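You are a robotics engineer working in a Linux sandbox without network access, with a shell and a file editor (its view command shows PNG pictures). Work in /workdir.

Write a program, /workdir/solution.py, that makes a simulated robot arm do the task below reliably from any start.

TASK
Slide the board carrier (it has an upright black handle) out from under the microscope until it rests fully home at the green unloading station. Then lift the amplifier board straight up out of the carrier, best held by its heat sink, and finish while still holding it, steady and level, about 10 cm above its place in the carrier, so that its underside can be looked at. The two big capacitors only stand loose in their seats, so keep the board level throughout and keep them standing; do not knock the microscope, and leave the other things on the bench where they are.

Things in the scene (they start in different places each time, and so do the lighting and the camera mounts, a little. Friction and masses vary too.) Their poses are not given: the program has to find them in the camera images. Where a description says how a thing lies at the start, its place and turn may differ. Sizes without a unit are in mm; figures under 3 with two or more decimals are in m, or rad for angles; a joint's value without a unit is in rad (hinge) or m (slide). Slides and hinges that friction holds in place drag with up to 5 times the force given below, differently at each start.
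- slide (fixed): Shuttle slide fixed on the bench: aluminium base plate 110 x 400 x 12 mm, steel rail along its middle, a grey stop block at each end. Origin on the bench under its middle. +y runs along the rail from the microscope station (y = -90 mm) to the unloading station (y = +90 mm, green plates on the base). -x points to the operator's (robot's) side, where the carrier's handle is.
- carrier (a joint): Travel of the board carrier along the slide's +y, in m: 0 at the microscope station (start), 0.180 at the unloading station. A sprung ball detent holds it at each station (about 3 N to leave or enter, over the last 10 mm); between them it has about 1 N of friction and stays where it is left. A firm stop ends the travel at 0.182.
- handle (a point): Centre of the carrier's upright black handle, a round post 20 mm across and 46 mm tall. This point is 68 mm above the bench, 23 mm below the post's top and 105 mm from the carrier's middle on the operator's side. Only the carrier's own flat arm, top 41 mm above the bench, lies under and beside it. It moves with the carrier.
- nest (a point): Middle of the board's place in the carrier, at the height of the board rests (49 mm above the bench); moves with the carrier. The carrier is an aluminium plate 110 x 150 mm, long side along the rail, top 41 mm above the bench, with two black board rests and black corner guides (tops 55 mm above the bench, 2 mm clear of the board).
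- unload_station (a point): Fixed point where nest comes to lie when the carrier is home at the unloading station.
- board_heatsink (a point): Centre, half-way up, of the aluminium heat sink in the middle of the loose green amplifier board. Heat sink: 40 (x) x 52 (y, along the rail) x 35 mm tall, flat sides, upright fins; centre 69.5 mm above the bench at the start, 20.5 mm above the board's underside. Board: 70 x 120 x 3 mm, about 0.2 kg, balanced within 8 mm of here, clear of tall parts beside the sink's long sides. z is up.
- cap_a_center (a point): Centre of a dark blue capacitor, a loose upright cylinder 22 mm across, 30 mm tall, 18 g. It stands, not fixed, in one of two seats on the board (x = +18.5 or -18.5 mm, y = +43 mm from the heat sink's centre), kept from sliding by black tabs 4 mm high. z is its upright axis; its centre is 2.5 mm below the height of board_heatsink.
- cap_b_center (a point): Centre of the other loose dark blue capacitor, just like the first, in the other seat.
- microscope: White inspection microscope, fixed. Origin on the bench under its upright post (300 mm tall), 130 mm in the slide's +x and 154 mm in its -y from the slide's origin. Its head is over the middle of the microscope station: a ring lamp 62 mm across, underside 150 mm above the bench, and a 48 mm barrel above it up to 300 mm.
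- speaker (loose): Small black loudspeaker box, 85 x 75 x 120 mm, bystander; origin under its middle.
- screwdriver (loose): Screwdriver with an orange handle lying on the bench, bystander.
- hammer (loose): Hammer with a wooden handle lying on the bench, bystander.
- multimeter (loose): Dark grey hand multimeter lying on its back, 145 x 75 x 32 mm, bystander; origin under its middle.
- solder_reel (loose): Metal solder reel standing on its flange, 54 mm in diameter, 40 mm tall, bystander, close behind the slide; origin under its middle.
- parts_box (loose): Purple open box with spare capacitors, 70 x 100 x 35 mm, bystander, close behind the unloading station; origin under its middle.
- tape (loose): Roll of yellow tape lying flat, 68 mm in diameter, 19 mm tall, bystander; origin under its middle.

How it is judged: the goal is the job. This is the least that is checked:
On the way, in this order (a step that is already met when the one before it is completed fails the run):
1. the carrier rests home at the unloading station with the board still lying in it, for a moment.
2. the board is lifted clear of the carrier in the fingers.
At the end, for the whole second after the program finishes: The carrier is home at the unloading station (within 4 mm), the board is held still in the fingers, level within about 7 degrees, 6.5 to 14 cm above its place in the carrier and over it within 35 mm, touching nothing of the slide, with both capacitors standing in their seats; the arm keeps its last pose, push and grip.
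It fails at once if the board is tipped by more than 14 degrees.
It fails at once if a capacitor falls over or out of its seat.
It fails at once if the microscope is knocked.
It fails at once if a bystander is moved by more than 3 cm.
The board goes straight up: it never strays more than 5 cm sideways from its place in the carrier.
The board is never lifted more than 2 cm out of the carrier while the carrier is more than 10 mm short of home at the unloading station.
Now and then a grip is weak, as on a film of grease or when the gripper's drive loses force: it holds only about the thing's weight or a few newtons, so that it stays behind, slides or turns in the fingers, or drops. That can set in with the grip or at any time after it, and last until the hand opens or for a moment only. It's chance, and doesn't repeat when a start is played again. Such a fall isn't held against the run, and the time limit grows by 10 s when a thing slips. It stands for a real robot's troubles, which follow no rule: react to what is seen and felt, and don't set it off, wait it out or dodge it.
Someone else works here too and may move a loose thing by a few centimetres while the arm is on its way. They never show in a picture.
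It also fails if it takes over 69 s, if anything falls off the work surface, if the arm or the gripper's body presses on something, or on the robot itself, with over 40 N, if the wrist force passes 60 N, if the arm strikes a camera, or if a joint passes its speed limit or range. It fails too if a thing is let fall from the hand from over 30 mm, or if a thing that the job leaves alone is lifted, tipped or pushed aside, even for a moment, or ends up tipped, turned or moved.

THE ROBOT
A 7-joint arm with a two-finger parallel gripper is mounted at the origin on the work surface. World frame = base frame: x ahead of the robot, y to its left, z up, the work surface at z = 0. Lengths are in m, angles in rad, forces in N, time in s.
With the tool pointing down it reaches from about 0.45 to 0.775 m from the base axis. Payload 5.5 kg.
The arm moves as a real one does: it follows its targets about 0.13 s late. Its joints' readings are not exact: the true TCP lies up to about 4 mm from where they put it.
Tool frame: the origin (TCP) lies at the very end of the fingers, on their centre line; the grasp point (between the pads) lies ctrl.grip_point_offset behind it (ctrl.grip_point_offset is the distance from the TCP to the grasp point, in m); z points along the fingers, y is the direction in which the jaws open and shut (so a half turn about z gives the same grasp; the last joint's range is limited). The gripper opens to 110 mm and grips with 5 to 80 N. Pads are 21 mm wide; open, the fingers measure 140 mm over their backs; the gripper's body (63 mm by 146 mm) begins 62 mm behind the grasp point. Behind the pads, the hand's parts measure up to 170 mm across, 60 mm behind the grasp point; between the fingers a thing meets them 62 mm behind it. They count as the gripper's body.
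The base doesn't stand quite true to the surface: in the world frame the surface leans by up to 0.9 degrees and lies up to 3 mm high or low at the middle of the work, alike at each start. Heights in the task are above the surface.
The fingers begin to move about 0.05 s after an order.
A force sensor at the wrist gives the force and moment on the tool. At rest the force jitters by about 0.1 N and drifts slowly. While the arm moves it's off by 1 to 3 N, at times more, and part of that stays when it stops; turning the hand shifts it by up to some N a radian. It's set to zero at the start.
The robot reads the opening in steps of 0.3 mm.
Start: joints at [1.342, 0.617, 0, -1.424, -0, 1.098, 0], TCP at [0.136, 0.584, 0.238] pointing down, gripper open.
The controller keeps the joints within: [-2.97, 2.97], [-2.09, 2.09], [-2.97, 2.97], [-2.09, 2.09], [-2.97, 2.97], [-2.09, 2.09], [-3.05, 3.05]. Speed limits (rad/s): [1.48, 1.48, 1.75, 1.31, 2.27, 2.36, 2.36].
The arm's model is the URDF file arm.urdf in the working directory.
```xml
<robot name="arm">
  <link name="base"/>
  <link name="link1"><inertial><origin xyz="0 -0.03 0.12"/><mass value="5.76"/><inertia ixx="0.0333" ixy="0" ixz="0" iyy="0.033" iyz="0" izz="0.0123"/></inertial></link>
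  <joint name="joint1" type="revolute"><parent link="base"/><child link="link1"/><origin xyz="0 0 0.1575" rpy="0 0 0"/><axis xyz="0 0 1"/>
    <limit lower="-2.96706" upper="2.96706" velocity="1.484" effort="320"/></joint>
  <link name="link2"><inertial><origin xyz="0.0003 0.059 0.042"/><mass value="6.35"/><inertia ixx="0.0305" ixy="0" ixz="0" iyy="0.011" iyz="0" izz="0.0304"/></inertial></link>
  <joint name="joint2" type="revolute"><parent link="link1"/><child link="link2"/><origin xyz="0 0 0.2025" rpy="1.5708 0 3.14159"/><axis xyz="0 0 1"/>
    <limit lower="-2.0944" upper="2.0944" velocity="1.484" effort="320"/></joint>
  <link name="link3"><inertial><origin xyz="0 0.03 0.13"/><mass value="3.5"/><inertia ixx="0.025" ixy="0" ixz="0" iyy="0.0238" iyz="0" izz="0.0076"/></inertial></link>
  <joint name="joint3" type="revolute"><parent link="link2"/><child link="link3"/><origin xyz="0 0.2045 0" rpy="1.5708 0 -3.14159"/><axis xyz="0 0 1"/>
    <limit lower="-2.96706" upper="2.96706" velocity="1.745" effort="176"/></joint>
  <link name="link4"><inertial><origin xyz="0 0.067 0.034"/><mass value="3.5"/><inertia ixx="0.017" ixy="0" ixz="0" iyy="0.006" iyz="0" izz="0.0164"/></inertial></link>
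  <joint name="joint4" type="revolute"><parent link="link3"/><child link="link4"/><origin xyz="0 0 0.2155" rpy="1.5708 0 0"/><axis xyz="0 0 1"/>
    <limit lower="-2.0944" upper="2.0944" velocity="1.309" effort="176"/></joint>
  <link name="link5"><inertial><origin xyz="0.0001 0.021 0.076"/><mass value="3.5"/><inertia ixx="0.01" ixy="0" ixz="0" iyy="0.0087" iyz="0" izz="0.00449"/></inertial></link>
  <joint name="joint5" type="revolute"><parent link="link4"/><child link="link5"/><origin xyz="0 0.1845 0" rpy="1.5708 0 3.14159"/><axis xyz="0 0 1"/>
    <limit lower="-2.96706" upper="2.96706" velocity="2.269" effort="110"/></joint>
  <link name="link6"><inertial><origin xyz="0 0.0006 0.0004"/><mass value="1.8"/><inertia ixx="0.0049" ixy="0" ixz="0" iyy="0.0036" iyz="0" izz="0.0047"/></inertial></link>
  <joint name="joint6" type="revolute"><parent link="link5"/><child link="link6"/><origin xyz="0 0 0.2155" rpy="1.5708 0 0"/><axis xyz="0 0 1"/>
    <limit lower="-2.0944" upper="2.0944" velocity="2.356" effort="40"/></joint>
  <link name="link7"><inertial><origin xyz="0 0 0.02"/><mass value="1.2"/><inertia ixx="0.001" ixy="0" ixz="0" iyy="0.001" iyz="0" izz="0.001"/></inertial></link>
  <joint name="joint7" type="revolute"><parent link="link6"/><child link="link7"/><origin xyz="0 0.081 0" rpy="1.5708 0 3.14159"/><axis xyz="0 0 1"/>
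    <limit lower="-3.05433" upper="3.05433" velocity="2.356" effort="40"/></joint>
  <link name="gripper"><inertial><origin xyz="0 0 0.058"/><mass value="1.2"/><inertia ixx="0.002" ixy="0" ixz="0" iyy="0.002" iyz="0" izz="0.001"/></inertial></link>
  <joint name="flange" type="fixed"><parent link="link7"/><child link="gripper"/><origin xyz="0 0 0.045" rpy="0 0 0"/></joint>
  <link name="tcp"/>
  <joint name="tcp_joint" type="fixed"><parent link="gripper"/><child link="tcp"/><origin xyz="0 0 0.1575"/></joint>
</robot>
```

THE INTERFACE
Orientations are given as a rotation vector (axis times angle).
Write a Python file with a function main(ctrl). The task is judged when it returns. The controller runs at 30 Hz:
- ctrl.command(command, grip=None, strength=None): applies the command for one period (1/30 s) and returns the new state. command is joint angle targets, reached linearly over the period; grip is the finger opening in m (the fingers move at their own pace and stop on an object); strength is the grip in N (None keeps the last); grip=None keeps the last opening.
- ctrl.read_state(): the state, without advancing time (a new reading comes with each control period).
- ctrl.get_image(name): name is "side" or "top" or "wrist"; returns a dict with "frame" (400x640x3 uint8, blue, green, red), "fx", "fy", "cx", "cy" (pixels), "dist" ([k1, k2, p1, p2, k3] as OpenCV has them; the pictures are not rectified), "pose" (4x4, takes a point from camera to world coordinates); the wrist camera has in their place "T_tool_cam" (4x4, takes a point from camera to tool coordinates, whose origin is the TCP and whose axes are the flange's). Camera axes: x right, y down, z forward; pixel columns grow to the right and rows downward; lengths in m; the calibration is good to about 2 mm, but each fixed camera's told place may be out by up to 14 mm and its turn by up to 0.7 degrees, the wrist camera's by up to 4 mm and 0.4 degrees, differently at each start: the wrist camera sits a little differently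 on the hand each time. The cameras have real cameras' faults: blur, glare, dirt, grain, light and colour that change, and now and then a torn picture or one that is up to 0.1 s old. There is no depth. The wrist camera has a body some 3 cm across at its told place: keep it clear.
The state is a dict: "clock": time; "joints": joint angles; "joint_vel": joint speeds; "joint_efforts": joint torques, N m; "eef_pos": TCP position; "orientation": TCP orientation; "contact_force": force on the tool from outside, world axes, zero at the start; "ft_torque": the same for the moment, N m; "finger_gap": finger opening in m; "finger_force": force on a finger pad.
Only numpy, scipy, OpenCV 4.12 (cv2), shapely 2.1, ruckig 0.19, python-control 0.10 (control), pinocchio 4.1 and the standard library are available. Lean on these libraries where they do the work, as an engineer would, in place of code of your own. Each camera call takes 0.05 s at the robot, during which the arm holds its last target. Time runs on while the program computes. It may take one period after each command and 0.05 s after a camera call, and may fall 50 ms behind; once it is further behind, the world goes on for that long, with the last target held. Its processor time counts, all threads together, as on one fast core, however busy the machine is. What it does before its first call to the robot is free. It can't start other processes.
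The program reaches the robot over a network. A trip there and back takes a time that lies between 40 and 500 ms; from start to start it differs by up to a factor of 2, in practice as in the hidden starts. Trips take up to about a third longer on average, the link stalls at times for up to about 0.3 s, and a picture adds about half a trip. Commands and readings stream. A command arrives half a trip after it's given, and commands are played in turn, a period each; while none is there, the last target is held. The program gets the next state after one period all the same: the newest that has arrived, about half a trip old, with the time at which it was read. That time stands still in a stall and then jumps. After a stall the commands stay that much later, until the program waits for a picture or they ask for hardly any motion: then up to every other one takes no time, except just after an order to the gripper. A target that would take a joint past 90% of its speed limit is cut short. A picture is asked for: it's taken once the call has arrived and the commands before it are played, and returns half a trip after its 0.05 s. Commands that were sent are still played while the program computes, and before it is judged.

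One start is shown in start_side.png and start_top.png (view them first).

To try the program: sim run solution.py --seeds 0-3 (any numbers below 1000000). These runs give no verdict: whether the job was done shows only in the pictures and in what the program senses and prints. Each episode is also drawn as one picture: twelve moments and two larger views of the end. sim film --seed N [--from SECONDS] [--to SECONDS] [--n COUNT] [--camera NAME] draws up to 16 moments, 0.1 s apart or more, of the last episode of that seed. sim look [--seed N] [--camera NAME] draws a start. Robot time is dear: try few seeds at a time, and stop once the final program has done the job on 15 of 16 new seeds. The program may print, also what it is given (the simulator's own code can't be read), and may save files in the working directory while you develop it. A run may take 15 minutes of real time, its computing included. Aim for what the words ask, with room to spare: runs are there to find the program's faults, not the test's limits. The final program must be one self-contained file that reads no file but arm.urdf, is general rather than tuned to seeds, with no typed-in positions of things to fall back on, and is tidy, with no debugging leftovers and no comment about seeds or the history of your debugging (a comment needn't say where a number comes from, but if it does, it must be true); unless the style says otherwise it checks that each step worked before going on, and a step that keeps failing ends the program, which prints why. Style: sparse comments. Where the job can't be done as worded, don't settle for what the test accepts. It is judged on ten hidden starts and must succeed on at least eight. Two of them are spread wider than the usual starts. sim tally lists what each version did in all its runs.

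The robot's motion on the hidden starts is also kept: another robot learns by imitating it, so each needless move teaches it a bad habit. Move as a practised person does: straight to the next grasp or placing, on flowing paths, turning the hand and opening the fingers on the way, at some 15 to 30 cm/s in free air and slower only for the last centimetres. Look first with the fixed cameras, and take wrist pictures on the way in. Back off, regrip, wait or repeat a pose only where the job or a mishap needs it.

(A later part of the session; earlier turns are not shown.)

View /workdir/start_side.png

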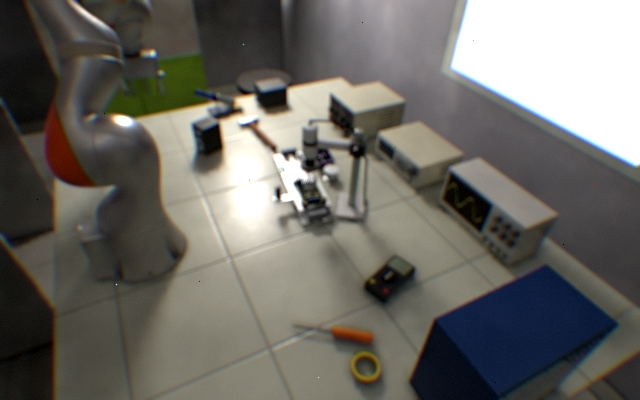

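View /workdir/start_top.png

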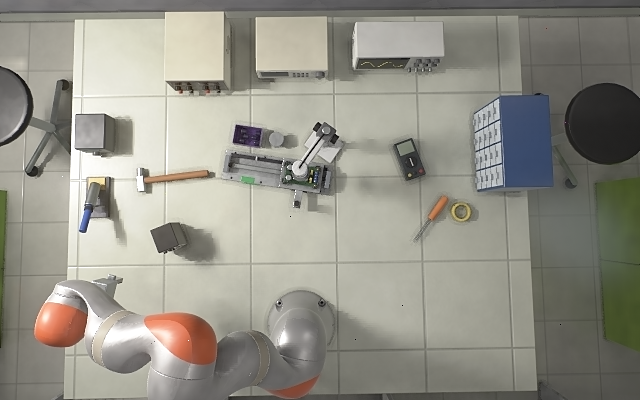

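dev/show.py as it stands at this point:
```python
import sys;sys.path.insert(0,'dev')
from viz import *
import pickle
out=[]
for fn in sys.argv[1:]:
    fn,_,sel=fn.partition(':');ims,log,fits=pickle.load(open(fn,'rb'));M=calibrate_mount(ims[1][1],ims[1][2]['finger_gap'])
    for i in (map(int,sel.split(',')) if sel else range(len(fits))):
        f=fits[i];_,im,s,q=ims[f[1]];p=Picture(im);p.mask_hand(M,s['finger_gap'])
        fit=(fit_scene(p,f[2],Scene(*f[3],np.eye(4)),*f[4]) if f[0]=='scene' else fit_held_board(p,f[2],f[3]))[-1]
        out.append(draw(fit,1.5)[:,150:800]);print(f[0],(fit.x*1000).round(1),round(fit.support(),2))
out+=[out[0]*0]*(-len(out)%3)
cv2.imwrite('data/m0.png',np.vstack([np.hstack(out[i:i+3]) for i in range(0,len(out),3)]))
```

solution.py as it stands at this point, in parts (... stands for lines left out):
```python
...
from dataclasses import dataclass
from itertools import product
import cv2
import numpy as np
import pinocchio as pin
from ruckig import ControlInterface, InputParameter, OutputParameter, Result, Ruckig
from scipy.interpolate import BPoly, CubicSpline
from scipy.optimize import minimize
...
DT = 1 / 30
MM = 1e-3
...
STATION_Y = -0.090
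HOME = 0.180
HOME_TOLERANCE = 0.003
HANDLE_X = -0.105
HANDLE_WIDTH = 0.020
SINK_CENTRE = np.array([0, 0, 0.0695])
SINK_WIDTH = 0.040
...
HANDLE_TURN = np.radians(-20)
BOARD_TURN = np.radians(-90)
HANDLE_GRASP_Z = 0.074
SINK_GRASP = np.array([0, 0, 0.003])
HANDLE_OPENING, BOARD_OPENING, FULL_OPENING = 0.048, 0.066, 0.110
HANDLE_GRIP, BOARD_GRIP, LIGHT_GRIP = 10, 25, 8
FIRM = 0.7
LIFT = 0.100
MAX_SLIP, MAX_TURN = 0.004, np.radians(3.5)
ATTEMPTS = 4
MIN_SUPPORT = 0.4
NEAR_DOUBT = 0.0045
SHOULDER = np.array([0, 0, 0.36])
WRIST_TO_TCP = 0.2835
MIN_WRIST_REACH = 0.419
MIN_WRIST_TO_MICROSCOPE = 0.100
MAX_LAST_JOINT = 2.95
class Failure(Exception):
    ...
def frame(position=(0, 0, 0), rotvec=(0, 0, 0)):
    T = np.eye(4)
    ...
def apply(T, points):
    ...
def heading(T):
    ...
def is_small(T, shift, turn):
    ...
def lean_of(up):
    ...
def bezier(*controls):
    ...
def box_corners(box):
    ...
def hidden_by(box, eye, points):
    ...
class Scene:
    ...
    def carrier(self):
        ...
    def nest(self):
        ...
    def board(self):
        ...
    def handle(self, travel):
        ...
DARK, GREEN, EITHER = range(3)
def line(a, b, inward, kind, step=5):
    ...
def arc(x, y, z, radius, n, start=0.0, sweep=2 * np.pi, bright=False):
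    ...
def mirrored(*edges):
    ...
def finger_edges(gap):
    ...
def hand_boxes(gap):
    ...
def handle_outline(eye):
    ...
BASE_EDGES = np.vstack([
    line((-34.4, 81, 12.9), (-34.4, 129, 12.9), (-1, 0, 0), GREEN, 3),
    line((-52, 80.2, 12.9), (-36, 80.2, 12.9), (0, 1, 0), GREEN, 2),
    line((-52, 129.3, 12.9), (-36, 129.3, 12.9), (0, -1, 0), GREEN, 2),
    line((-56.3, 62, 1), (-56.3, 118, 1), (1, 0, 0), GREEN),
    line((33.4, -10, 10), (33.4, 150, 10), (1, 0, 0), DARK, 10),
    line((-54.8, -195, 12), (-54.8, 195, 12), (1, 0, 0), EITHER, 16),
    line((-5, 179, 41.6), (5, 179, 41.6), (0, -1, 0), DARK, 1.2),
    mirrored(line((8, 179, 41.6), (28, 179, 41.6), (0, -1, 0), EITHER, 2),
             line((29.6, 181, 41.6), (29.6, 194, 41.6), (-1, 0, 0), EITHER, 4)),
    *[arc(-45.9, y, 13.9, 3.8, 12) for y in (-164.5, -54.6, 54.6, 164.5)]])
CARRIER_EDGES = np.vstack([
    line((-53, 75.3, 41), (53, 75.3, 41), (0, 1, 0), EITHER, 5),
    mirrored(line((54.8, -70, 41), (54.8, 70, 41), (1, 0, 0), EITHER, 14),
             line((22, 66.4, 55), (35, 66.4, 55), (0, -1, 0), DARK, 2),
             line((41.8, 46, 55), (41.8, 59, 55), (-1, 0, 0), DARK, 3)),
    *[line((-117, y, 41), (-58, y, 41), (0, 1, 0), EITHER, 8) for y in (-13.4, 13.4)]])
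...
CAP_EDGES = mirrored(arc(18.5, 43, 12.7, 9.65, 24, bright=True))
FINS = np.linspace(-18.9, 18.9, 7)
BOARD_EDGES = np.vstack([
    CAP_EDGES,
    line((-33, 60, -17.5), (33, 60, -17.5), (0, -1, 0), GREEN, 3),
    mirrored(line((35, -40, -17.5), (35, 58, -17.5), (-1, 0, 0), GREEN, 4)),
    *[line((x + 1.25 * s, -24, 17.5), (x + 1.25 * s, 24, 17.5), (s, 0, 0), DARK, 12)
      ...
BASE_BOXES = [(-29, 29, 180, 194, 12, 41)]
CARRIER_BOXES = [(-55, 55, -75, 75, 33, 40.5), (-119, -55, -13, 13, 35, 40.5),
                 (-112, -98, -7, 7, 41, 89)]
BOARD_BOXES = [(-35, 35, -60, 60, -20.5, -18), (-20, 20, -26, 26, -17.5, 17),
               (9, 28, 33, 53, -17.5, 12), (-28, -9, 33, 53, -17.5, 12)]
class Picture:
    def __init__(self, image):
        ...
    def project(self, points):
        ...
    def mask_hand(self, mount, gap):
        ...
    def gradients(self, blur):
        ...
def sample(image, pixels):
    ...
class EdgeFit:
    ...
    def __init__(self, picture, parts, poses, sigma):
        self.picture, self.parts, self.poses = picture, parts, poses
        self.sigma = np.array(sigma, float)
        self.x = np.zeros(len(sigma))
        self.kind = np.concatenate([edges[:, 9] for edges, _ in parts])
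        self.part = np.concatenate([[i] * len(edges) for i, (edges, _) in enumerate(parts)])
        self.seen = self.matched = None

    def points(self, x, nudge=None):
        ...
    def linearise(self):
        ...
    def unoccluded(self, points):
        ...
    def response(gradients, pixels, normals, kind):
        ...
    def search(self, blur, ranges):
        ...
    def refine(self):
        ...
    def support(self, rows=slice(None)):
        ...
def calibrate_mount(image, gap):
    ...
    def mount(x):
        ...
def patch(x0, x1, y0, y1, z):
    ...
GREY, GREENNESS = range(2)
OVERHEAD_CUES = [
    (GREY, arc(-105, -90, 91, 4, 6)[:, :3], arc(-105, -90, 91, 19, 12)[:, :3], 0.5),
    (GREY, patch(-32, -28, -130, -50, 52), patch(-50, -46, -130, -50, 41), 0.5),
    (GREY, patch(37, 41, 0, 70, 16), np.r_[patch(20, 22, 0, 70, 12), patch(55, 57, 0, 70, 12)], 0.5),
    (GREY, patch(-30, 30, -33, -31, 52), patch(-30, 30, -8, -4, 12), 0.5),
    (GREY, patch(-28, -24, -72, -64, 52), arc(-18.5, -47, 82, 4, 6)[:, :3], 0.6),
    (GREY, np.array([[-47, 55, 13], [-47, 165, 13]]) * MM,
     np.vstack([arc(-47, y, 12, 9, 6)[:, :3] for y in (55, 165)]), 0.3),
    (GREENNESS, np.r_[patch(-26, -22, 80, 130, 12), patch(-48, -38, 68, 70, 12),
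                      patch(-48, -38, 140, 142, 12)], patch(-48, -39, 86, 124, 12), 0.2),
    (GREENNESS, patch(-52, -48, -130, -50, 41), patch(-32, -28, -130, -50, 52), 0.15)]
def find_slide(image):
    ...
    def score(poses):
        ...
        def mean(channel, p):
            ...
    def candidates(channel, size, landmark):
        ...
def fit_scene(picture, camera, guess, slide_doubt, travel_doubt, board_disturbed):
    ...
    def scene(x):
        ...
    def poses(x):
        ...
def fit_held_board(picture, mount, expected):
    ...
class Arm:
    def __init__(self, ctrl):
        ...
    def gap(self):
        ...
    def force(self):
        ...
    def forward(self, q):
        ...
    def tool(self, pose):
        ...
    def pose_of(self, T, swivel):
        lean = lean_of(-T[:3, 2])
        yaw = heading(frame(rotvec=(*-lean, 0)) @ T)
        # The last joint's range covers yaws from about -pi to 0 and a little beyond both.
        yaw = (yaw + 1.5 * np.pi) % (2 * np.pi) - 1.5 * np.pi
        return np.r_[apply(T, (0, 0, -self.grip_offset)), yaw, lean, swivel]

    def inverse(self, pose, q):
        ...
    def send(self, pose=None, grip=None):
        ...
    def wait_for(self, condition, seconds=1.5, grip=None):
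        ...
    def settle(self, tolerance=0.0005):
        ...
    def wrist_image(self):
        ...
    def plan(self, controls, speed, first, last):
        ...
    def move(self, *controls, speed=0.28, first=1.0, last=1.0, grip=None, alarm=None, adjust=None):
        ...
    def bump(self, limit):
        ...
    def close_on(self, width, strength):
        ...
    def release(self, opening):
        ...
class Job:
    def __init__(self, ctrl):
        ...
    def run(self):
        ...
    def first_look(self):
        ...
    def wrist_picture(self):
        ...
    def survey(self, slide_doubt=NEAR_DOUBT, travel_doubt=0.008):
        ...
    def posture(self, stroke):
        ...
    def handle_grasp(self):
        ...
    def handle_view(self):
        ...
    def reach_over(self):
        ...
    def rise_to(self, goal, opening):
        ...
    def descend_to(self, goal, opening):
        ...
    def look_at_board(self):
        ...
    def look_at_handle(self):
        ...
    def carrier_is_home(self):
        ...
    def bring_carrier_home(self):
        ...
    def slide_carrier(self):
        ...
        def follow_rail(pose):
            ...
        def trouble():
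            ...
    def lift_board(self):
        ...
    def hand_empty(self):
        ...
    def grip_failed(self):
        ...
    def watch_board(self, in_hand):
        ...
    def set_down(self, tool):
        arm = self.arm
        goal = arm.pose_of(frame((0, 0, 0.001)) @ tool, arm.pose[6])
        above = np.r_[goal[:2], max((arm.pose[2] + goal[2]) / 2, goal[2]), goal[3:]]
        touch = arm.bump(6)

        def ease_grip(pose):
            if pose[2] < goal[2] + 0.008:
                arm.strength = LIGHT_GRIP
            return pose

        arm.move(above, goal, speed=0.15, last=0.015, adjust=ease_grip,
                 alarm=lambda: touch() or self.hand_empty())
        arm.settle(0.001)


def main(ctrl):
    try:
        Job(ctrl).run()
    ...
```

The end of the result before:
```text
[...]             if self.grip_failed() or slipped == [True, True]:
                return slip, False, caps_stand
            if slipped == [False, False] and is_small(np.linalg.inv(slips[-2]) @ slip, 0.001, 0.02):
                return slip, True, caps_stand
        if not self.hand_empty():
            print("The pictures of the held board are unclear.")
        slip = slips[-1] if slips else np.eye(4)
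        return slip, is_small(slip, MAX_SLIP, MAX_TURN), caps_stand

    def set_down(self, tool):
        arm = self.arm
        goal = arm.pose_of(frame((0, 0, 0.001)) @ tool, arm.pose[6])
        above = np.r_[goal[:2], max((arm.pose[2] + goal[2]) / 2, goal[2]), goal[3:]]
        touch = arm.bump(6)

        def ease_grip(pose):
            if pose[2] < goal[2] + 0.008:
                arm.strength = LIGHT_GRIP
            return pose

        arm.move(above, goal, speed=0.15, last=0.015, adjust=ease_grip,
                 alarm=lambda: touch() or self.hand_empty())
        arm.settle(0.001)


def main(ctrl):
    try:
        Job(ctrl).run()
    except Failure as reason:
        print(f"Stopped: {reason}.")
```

```bash
cd /workdir; python3 - <<'E'
s=open('solution.py').read()
def rep(a,b):
    global s
    assert a in s,a
    s=s.replace(a,b)
rep("        touch = arm.bump(6)\n","        touch, knock = arm.bump(6), arm.bump(14)\n")
rep('''        arm.move(above, goal, speed=0.15, last=0.015, adjust=ease_grip,
                 alarm=lambda: touch() or self.hand_empty())
''','''        def landed():
            low = arm.state["eef_pos"][2] < tool[2, 3] + 0.012
            return (low and touch()) or knock() or self.hand_empty()

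        arm.move(above, goal, speed=0.15, last=0.015, alarm=landed, adjust=ease_grip)
''')
rep("        # The last joint's range covers yaws from about -pi to 0 and a little beyond both.\n","        # Wrapped around BOARD_TURN, so that no turn between two poses goes the long way.\n")
rep("yaw = (yaw + 1.5 * np.pi) % (2 * np.pi) - 1.5 * np.pi","yaw = (yaw - BOARD_TURN + np.pi) % (2 * np.pi) + BOARD_TURN - np.pi")
rep("        self.seen = self.matched = None","        self.seen = self.matched = self.error = None")
open('solution.py','w').write(s)
E
sim run solution.py --seeds 100-107
```

```text
seed 100: ran (14.1 s, 0.07 s of it while the program computed)
  peaks (forces smoothed over 0.04 s; joint_speed as a share of its limit): {'wrist_N': 6.67, 'joint_speed': 0.63}
  printed:
    The carrier is home and the board is held above it; both capacitors stand.
seed 101: ran (13.97 s, 0.11 s of it while the program computed)
  peaks (forces smoothed over 0.04 s; joint_speed as a share of its limit): {'wrist_N': 7.52, 'joint_speed': 0.64}
  printed:
    The carrier is home and the board is held above it; both capacitors stand.
seed 102: ran (13.81 s, 0.08 s of it while the program computed)
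  peaks (forces smoothed over 0.04 s; joint_speed as a share of its limit): {'wrist_N': 10.8, 'joint_speed': 0.64}
  printed:
    The carrier is home and the board is held above it; both capacitors stand.
seed 103: ran (14.66 s, 0.09 s of it while the program computed)
  peaks (forces smoothed over 0.04 s; joint_speed as a share of its limit): {'wrist_N': 11.32, 'joint_speed': 0.64}
  printed:
    The carrier is home and the board is held above it; both capacitors stand.
seed 104: ran (13.45 s, 0.09 s of it while the program computed)
  peaks (forces smoothed over 0.04 s; joint_speed as a share of its limit): {'wrist_N': 6.34, 'joint_speed': 0.64}
  printed:
    The carrier is home and the board is held above it; both capacitors stand.
seed 105: ran (13.73 s, 0.08 s of it while the program computed)
  peaks (forces smoothed over 0.04 s; joint_speed as a share of its limit): {'wrist_N': 7.12, 'joint_speed': 0.64}
  printed:
    The carrier is home and the board is held above it; both capacitors stand.
seed 106: ran (14.33 s, 0.09 s of it while the program computed)
  peaks (forces smoothed over 0.04 s; joint_speed as a share of its limit): {'wrist_N': 6.27, 'joint_speed': 0.64}
  printed:
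    The carrier is home and the board is held above it; both capacitors stand.
seed 107: ran (13.97 s, 0.08 s of it while the program computed)
  peaks (forces smoothed over 0.04 s; joint_speed as a share of its limit): {'wrist_N': 9.39, 'joint_speed': 0.64}
  printed:
    The carrier is home and the board is held above it; both capacitors stand.
seed 100 drawn, picture: /workdir/pics/film_22_100.png
seed 101 drawn, picture: /workdir/pics/film_22_101.png
seed 102 drawn, picture: /workdir/pics/film_22_102.png
seed 103 drawn, picture: /workdir/pics/film_22_103.png
seed 104 drawn, picture: /workdir/pics/film_22_104.png
seed 105 drawn, picture: /workdir/pics/film_22_105.png
seed 106 drawn, picture: /workdir/pics/film_22_106.png
seed 107 drawn, picture: /workdir/pics/film_22_107.png
8 run
```

```bash
cd /workdir; sim run solution.py --seeds 108-115; python3 - <<'E'
import cv2,glob,numpy as np
ims=[]
for s in range(100,116):
    f=cv2.imread(sorted(glob.glob(f'pics/film_*_{s}.png'))[-1]);a=f[675:1100,100:600].copy();cv2.putText(a,str(s),(5,30),0,.8,(0,0,255),2);ims.append(a)
cv2.imwrite('data/m0.png',np.vstack([np.hstack(ims[i:i+4]) for i in range(0,16,4)]))
E
sim film --seed 103 --from 4 --to 13.5 --n 16 --camera top
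```

View /workdir/data/m0.png

```text
seed 108: ran (13.87 s, 0.08 s of it while the program computed)
  peaks (forces smoothed over 0.04 s; joint_speed as a share of its limit): {'wrist_N': 6.99, 'joint_speed': 0.64}
  printed:
    The carrier is home and the board is held above it; both capacitors stand.
seed 109: ran (14.83 s, 0.1 s of it while the program computed)
  peaks (forces smoothed over 0.04 s; joint_speed as a share of its limit): {'wrist_N': 6.97, 'joint_speed': 0.64}
  printed:
    The carrier is home and the board is held above it; both capacitors stand.
seed 110: ran (14.45 s, 0.14 s of it while the program computed)
  peaks (forces smoothed over 0.04 s; joint_speed as a share of its limit): {'wrist_N': 13.73, 'joint_speed': 0.64}
  printed:
    The carrier is home and the board is held above it; both capacitors stand.
seed 111: ran (14.68 s, 0.11 s of it while the program computed)
  peaks (forces smoothed over 0.04 s; joint_speed as a share of its limit): {'wrist_N': 7.89, 'joint_speed': 0.64}
  printed:
    The carrier is home and the board is held above it; both capacitors stand.
seed 112: ran (13.39 s, 0.12 s of it while the program computed)
  peaks (forces smoothed over 0.04 s; joint_speed as a share of its limit): {'wrist_N': 5.5, 'joint_speed': 0.63}
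  printed:
    The carrier is home and the board is held above it; both capacitors stand.
seed 113: ran (14.32 s, 0.07 s of it while the program computed)
  peaks (forces smoothed over 0.04 s; joint_speed as a share of its limit): {'wrist_N': 12.72, 'joint_speed': 0.6}
  printed:
    The carrier is home and the board is held above it; both capacitors stand.
seed 114: ran (14.21 s, 0.07 s of it while the program computed)
  peaks (forces smoothed over 0.04 s; joint_speed as a share of its limit): {'wrist_N': 16.76, 'joint_speed': 0.63}
  printed:
    The carrier is home and the board is held above it; both capacitors stand.
seed 115: ran (14.51 s, 0.16 s of it while the program computed)
  peaks (forces smoothed over 0.04 s; joint_speed as a share of its limit): {'wrist_N': 14.48, 'joint_speed': 0.64}
  printed:
    The carrier is home and the board is held above it; both capacitors stand.
seed 108 drawn, picture: /workdir/pics/film_30_108.png
seed 109 drawn, picture: /workdir/pics/film_30_109.png
seed 110 drawn, picture: /workdir/pics/film_30_110.png
seed 111 drawn, picture: /workdir/pics/film_30_111.png
seed 112 drawn, picture: /workdir/pics/film_30_112.png
seed 113 drawn, picture: /workdir/pics/film_30_113.png
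seed 114 drawn, picture: /workdir/pics/film_30_114.png
seed 115 drawn, picture: /workdir/pics/film_30_115.png
8 run
picture: /workdir/pics/part_0_103.png
```

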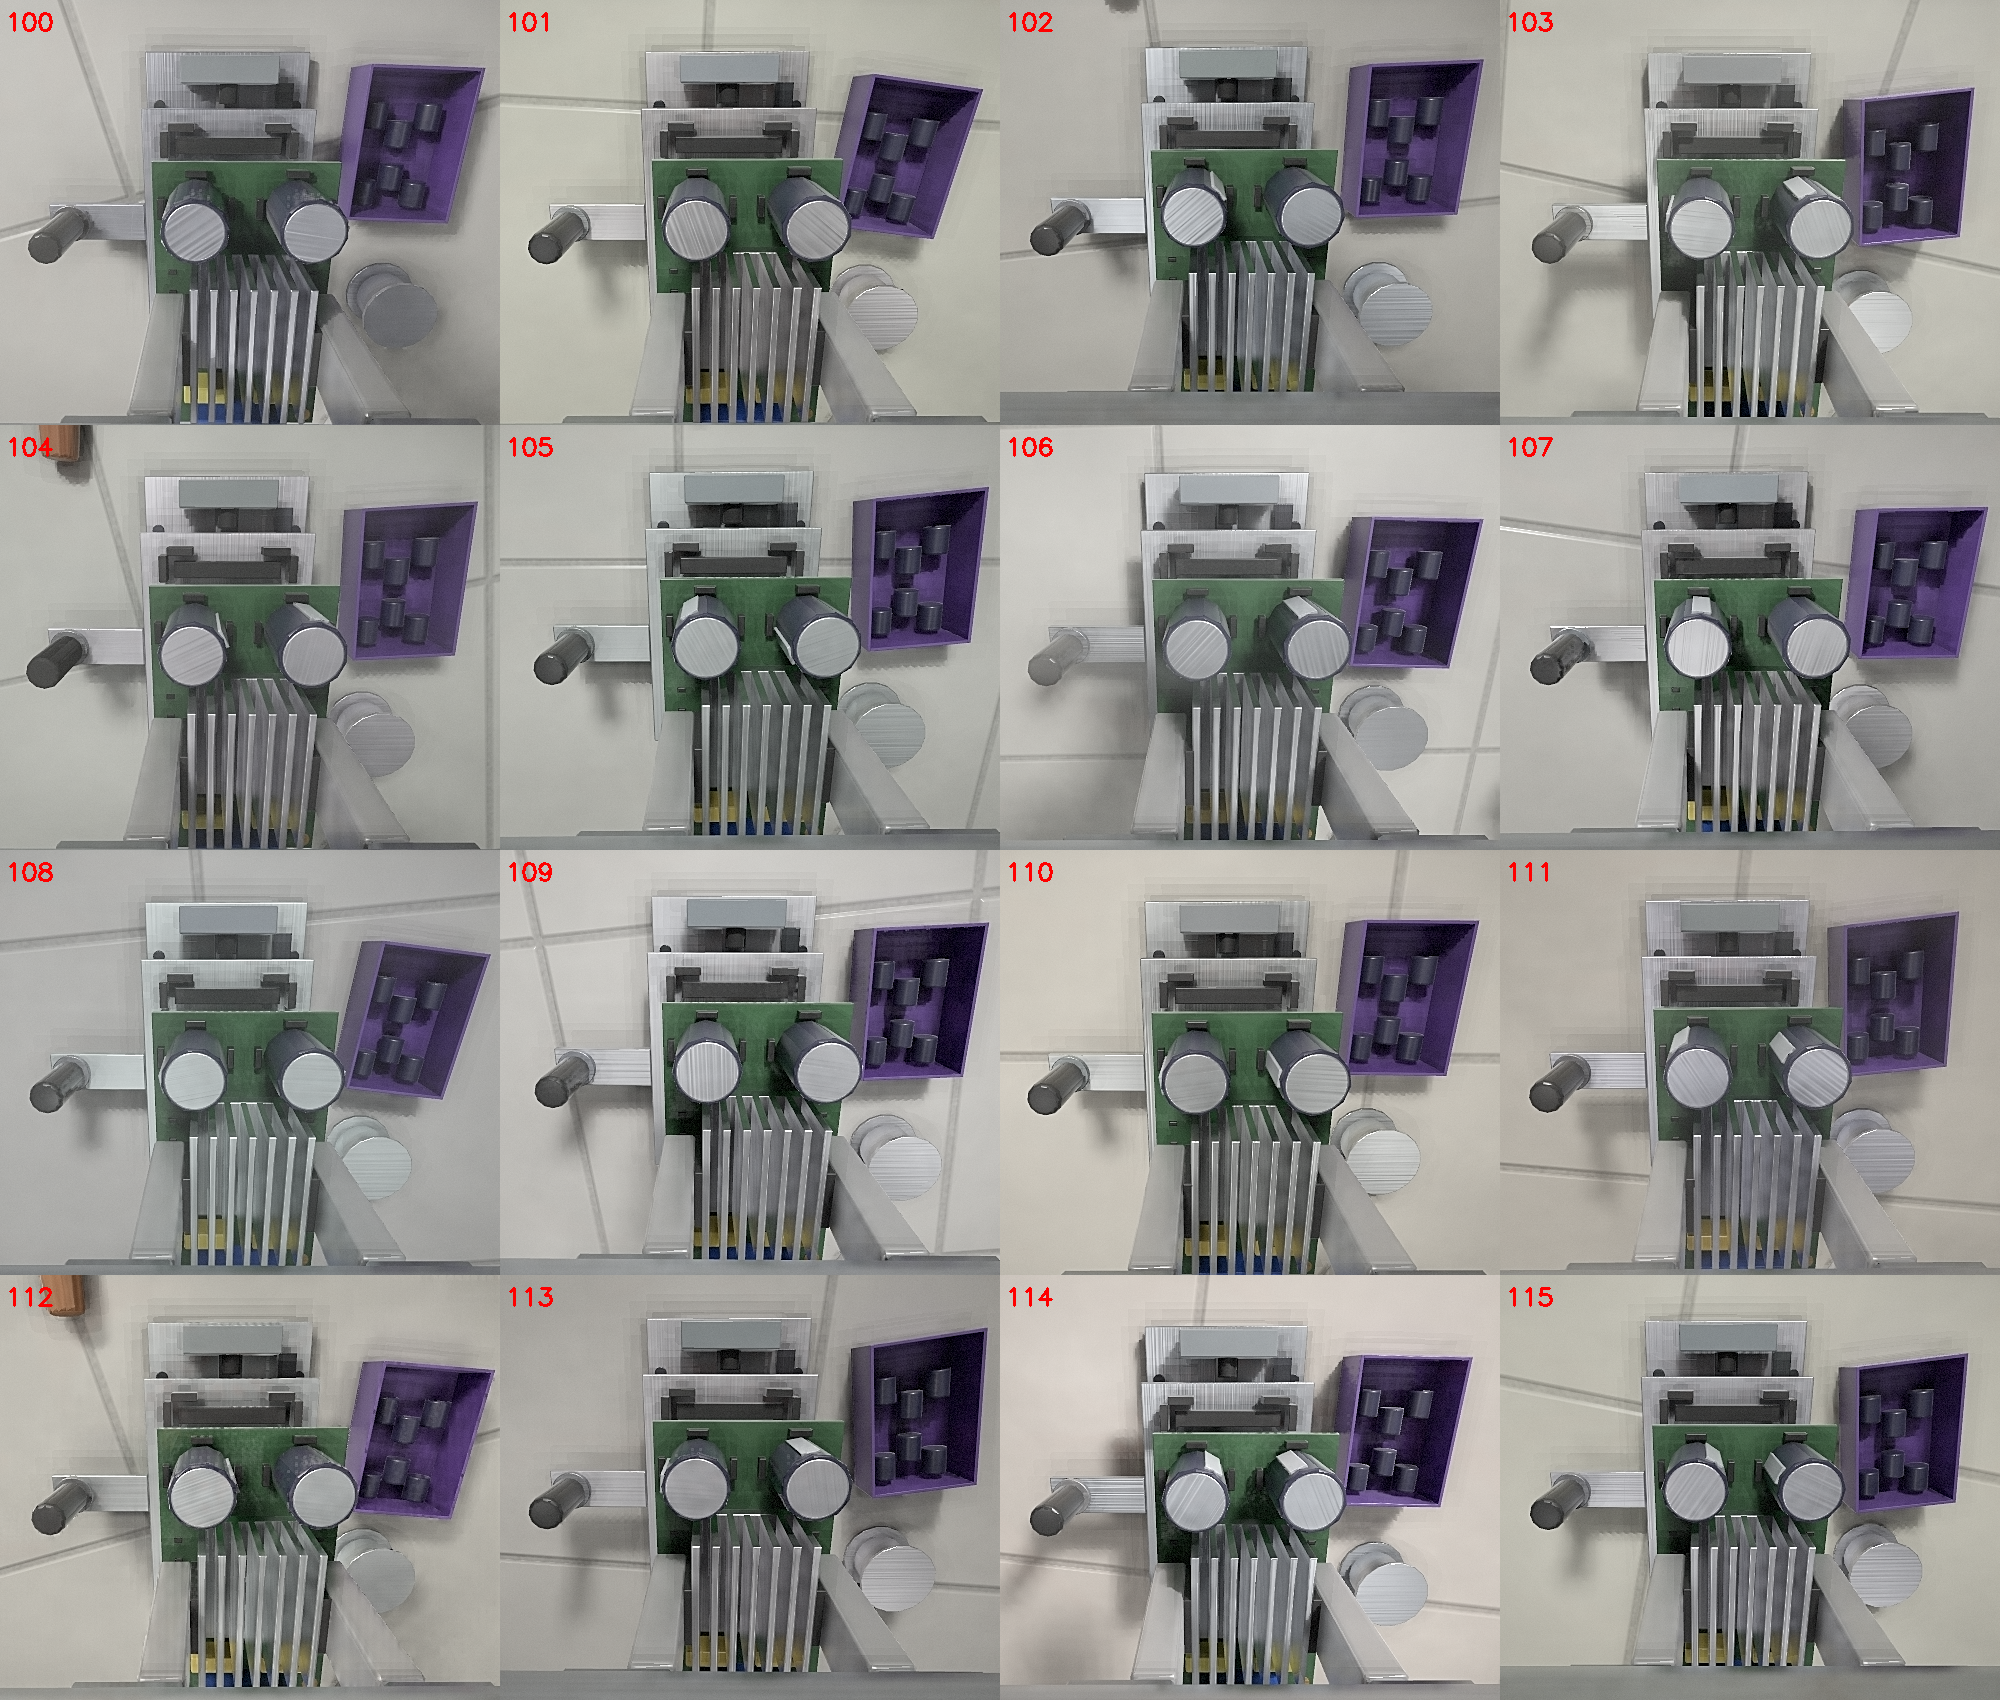

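View /workdir/pics/part_0_103.png

```bash
cd /workdir; python3 - <<'E'
src=open('dev/kin.py').read().split('def cyl')[0];exec(src)
c=Fake();J=Job(c);c.arm=J.arm;S=frame((.58,0,.003),(0,0,.1))
def fl():J.scene=Scene(S,0,np.eye(4))
def sv(**k):
    if J.scene.travel>.1:c.w=.04
res=[(frame((0,.001,-.012),(.15,0,0)),False,True),(np.eye(4),True,True)]
J.first_look=fl;J.survey=sv;J.watch_board=lambda h:res.pop(0)
sd=J.set_down
def spy(t):sd(t);print('set-down error mm',np.round((J.arm.tool(J.arm.pose)-t)[:3,3]*1000,2),'strength',J.arm.strength)
J.set_down=spy;J.run()
E
python3 -m pyflakes solution.py 2>/dev/null; awk 'length>112' solution.py | wc -l; grep -n '#' solution.py; sim tally
```

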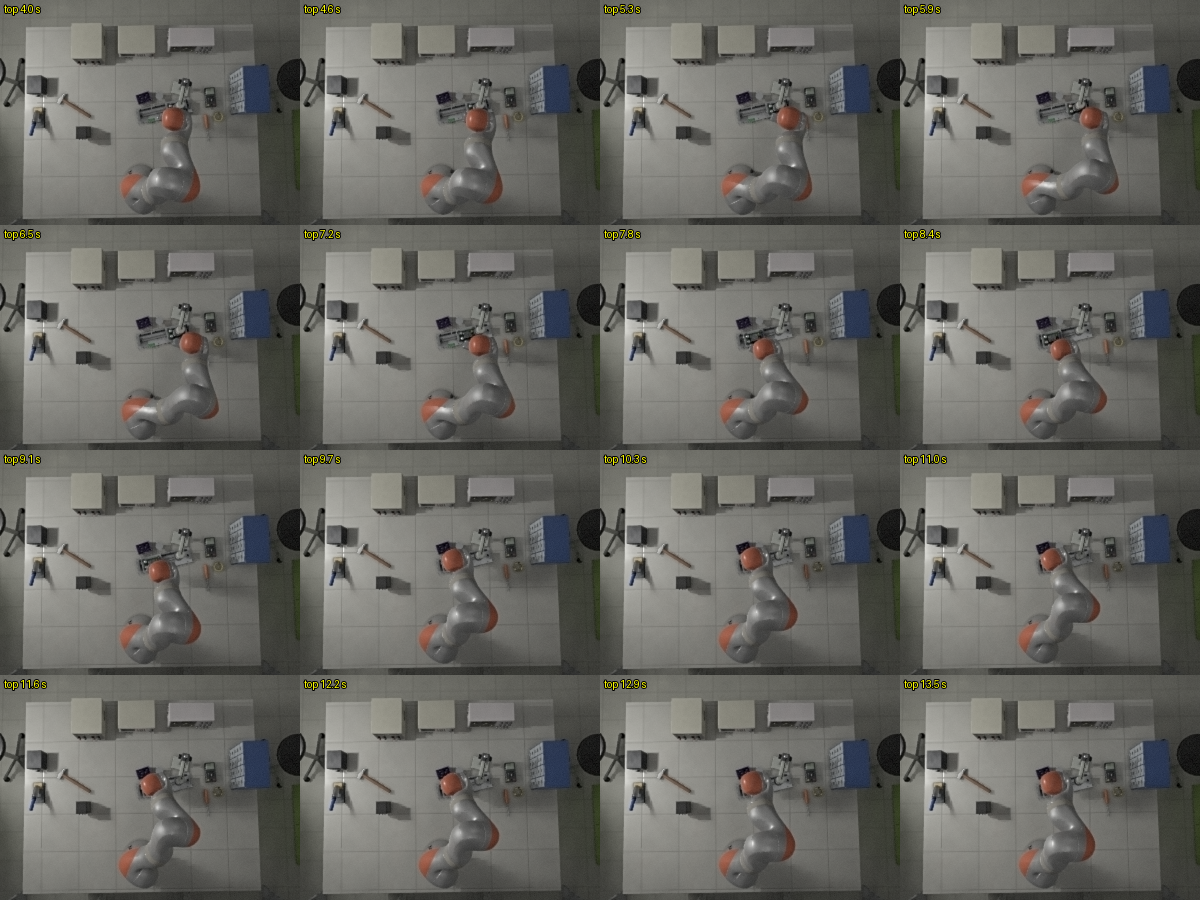

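```text
The board stuck or slipped in the fingers.
set-down error mm [0. 0. 1.] strength 8
The carrier is home and the board is held above it; both capacitors stand.
0
17:# Slide frame. The carrier's frame has its origin on the bench under the nest.
26:# Hand turns are relative to the slide; both keep the wrist camera away from the microscope.
51:# ---------------------------------------------------------------- geometry
118:# ---------------------------------------------------------------- edge models (mm)
119:# A row is one edge point: position, tangent, direction to the dark or green side, kind.
188:# The board's frame has its origin at the heat sink's centre.
207:# ---------------------------------------------------------------- vision
350:# Seen from above at the start: (channel, lower patch, higher patch, clear contrast).
392:        # The handle faces the robot.
448:# ---------------------------------------------------------------- arm
449:# A hand pose is (x, y, z of the grasp point, yaw, lean about x, lean about y, third joint).
482:        # Wrapped around BOARD_TURN, so that no turn between two poses goes the long way.
577:# ---------------------------------------------------------------- the job
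648:        # Swinging the elbow out and turning the hand less both spare the last joint.
726:            # Position and force are read at the same moment, so the link's delay does no harm.
version 1, dev/probe.py: 1 runs, on seeds 0; peak wrist force 0 N, highest fall 0 mm, largest shift of a thing to be left alone 0 mm
version 2, dev/p2.py: 2 runs, on seeds 1,4; peak wrist force 1 N, highest fall 0 mm, largest shift of a thing to be left alone 0 mm
version 3, dev/p3.py: 1 runs, on seeds 4; peak wrist force 30 N, highest fall 0 mm, largest shift of a thing to be left alone 0 mm
version 4, dev/logged.py: 3 runs, on seeds 0-2; peak wrist force 17 N, highest fall 0 mm, largest shift of a thing to be left alone 0 mm
version 5, dev/logged.py: 4 runs, on seeds 11,39,43,58; peak wrist force 12 N, highest fall 0 mm, largest shift of a thing to be left alone 0 mm
version 6, dev/inj_a.py: 1 runs, on seeds 5; peak wrist force 6 N, highest fall 0 mm, largest shift of a thing to be left alone 0 mm
version 7, dev/inj_b.py: 1 runs, on seeds 6; peak wrist force 6 N, highest fall 1 mm, largest shift of a thing to be left alone 0 mm
version 8, dev/inj_c.py: 1 runs, on seeds 7; peak wrist force 6 N, highest fall 48 mm, largest shift of a thing to be left alone 0 mm
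version 9, solution.py as it stands: 16 runs, on seeds 100-115; peak wrist force 17 N, highest fall 0 mm, largest shift of a thing to be left alone 0 mm
```

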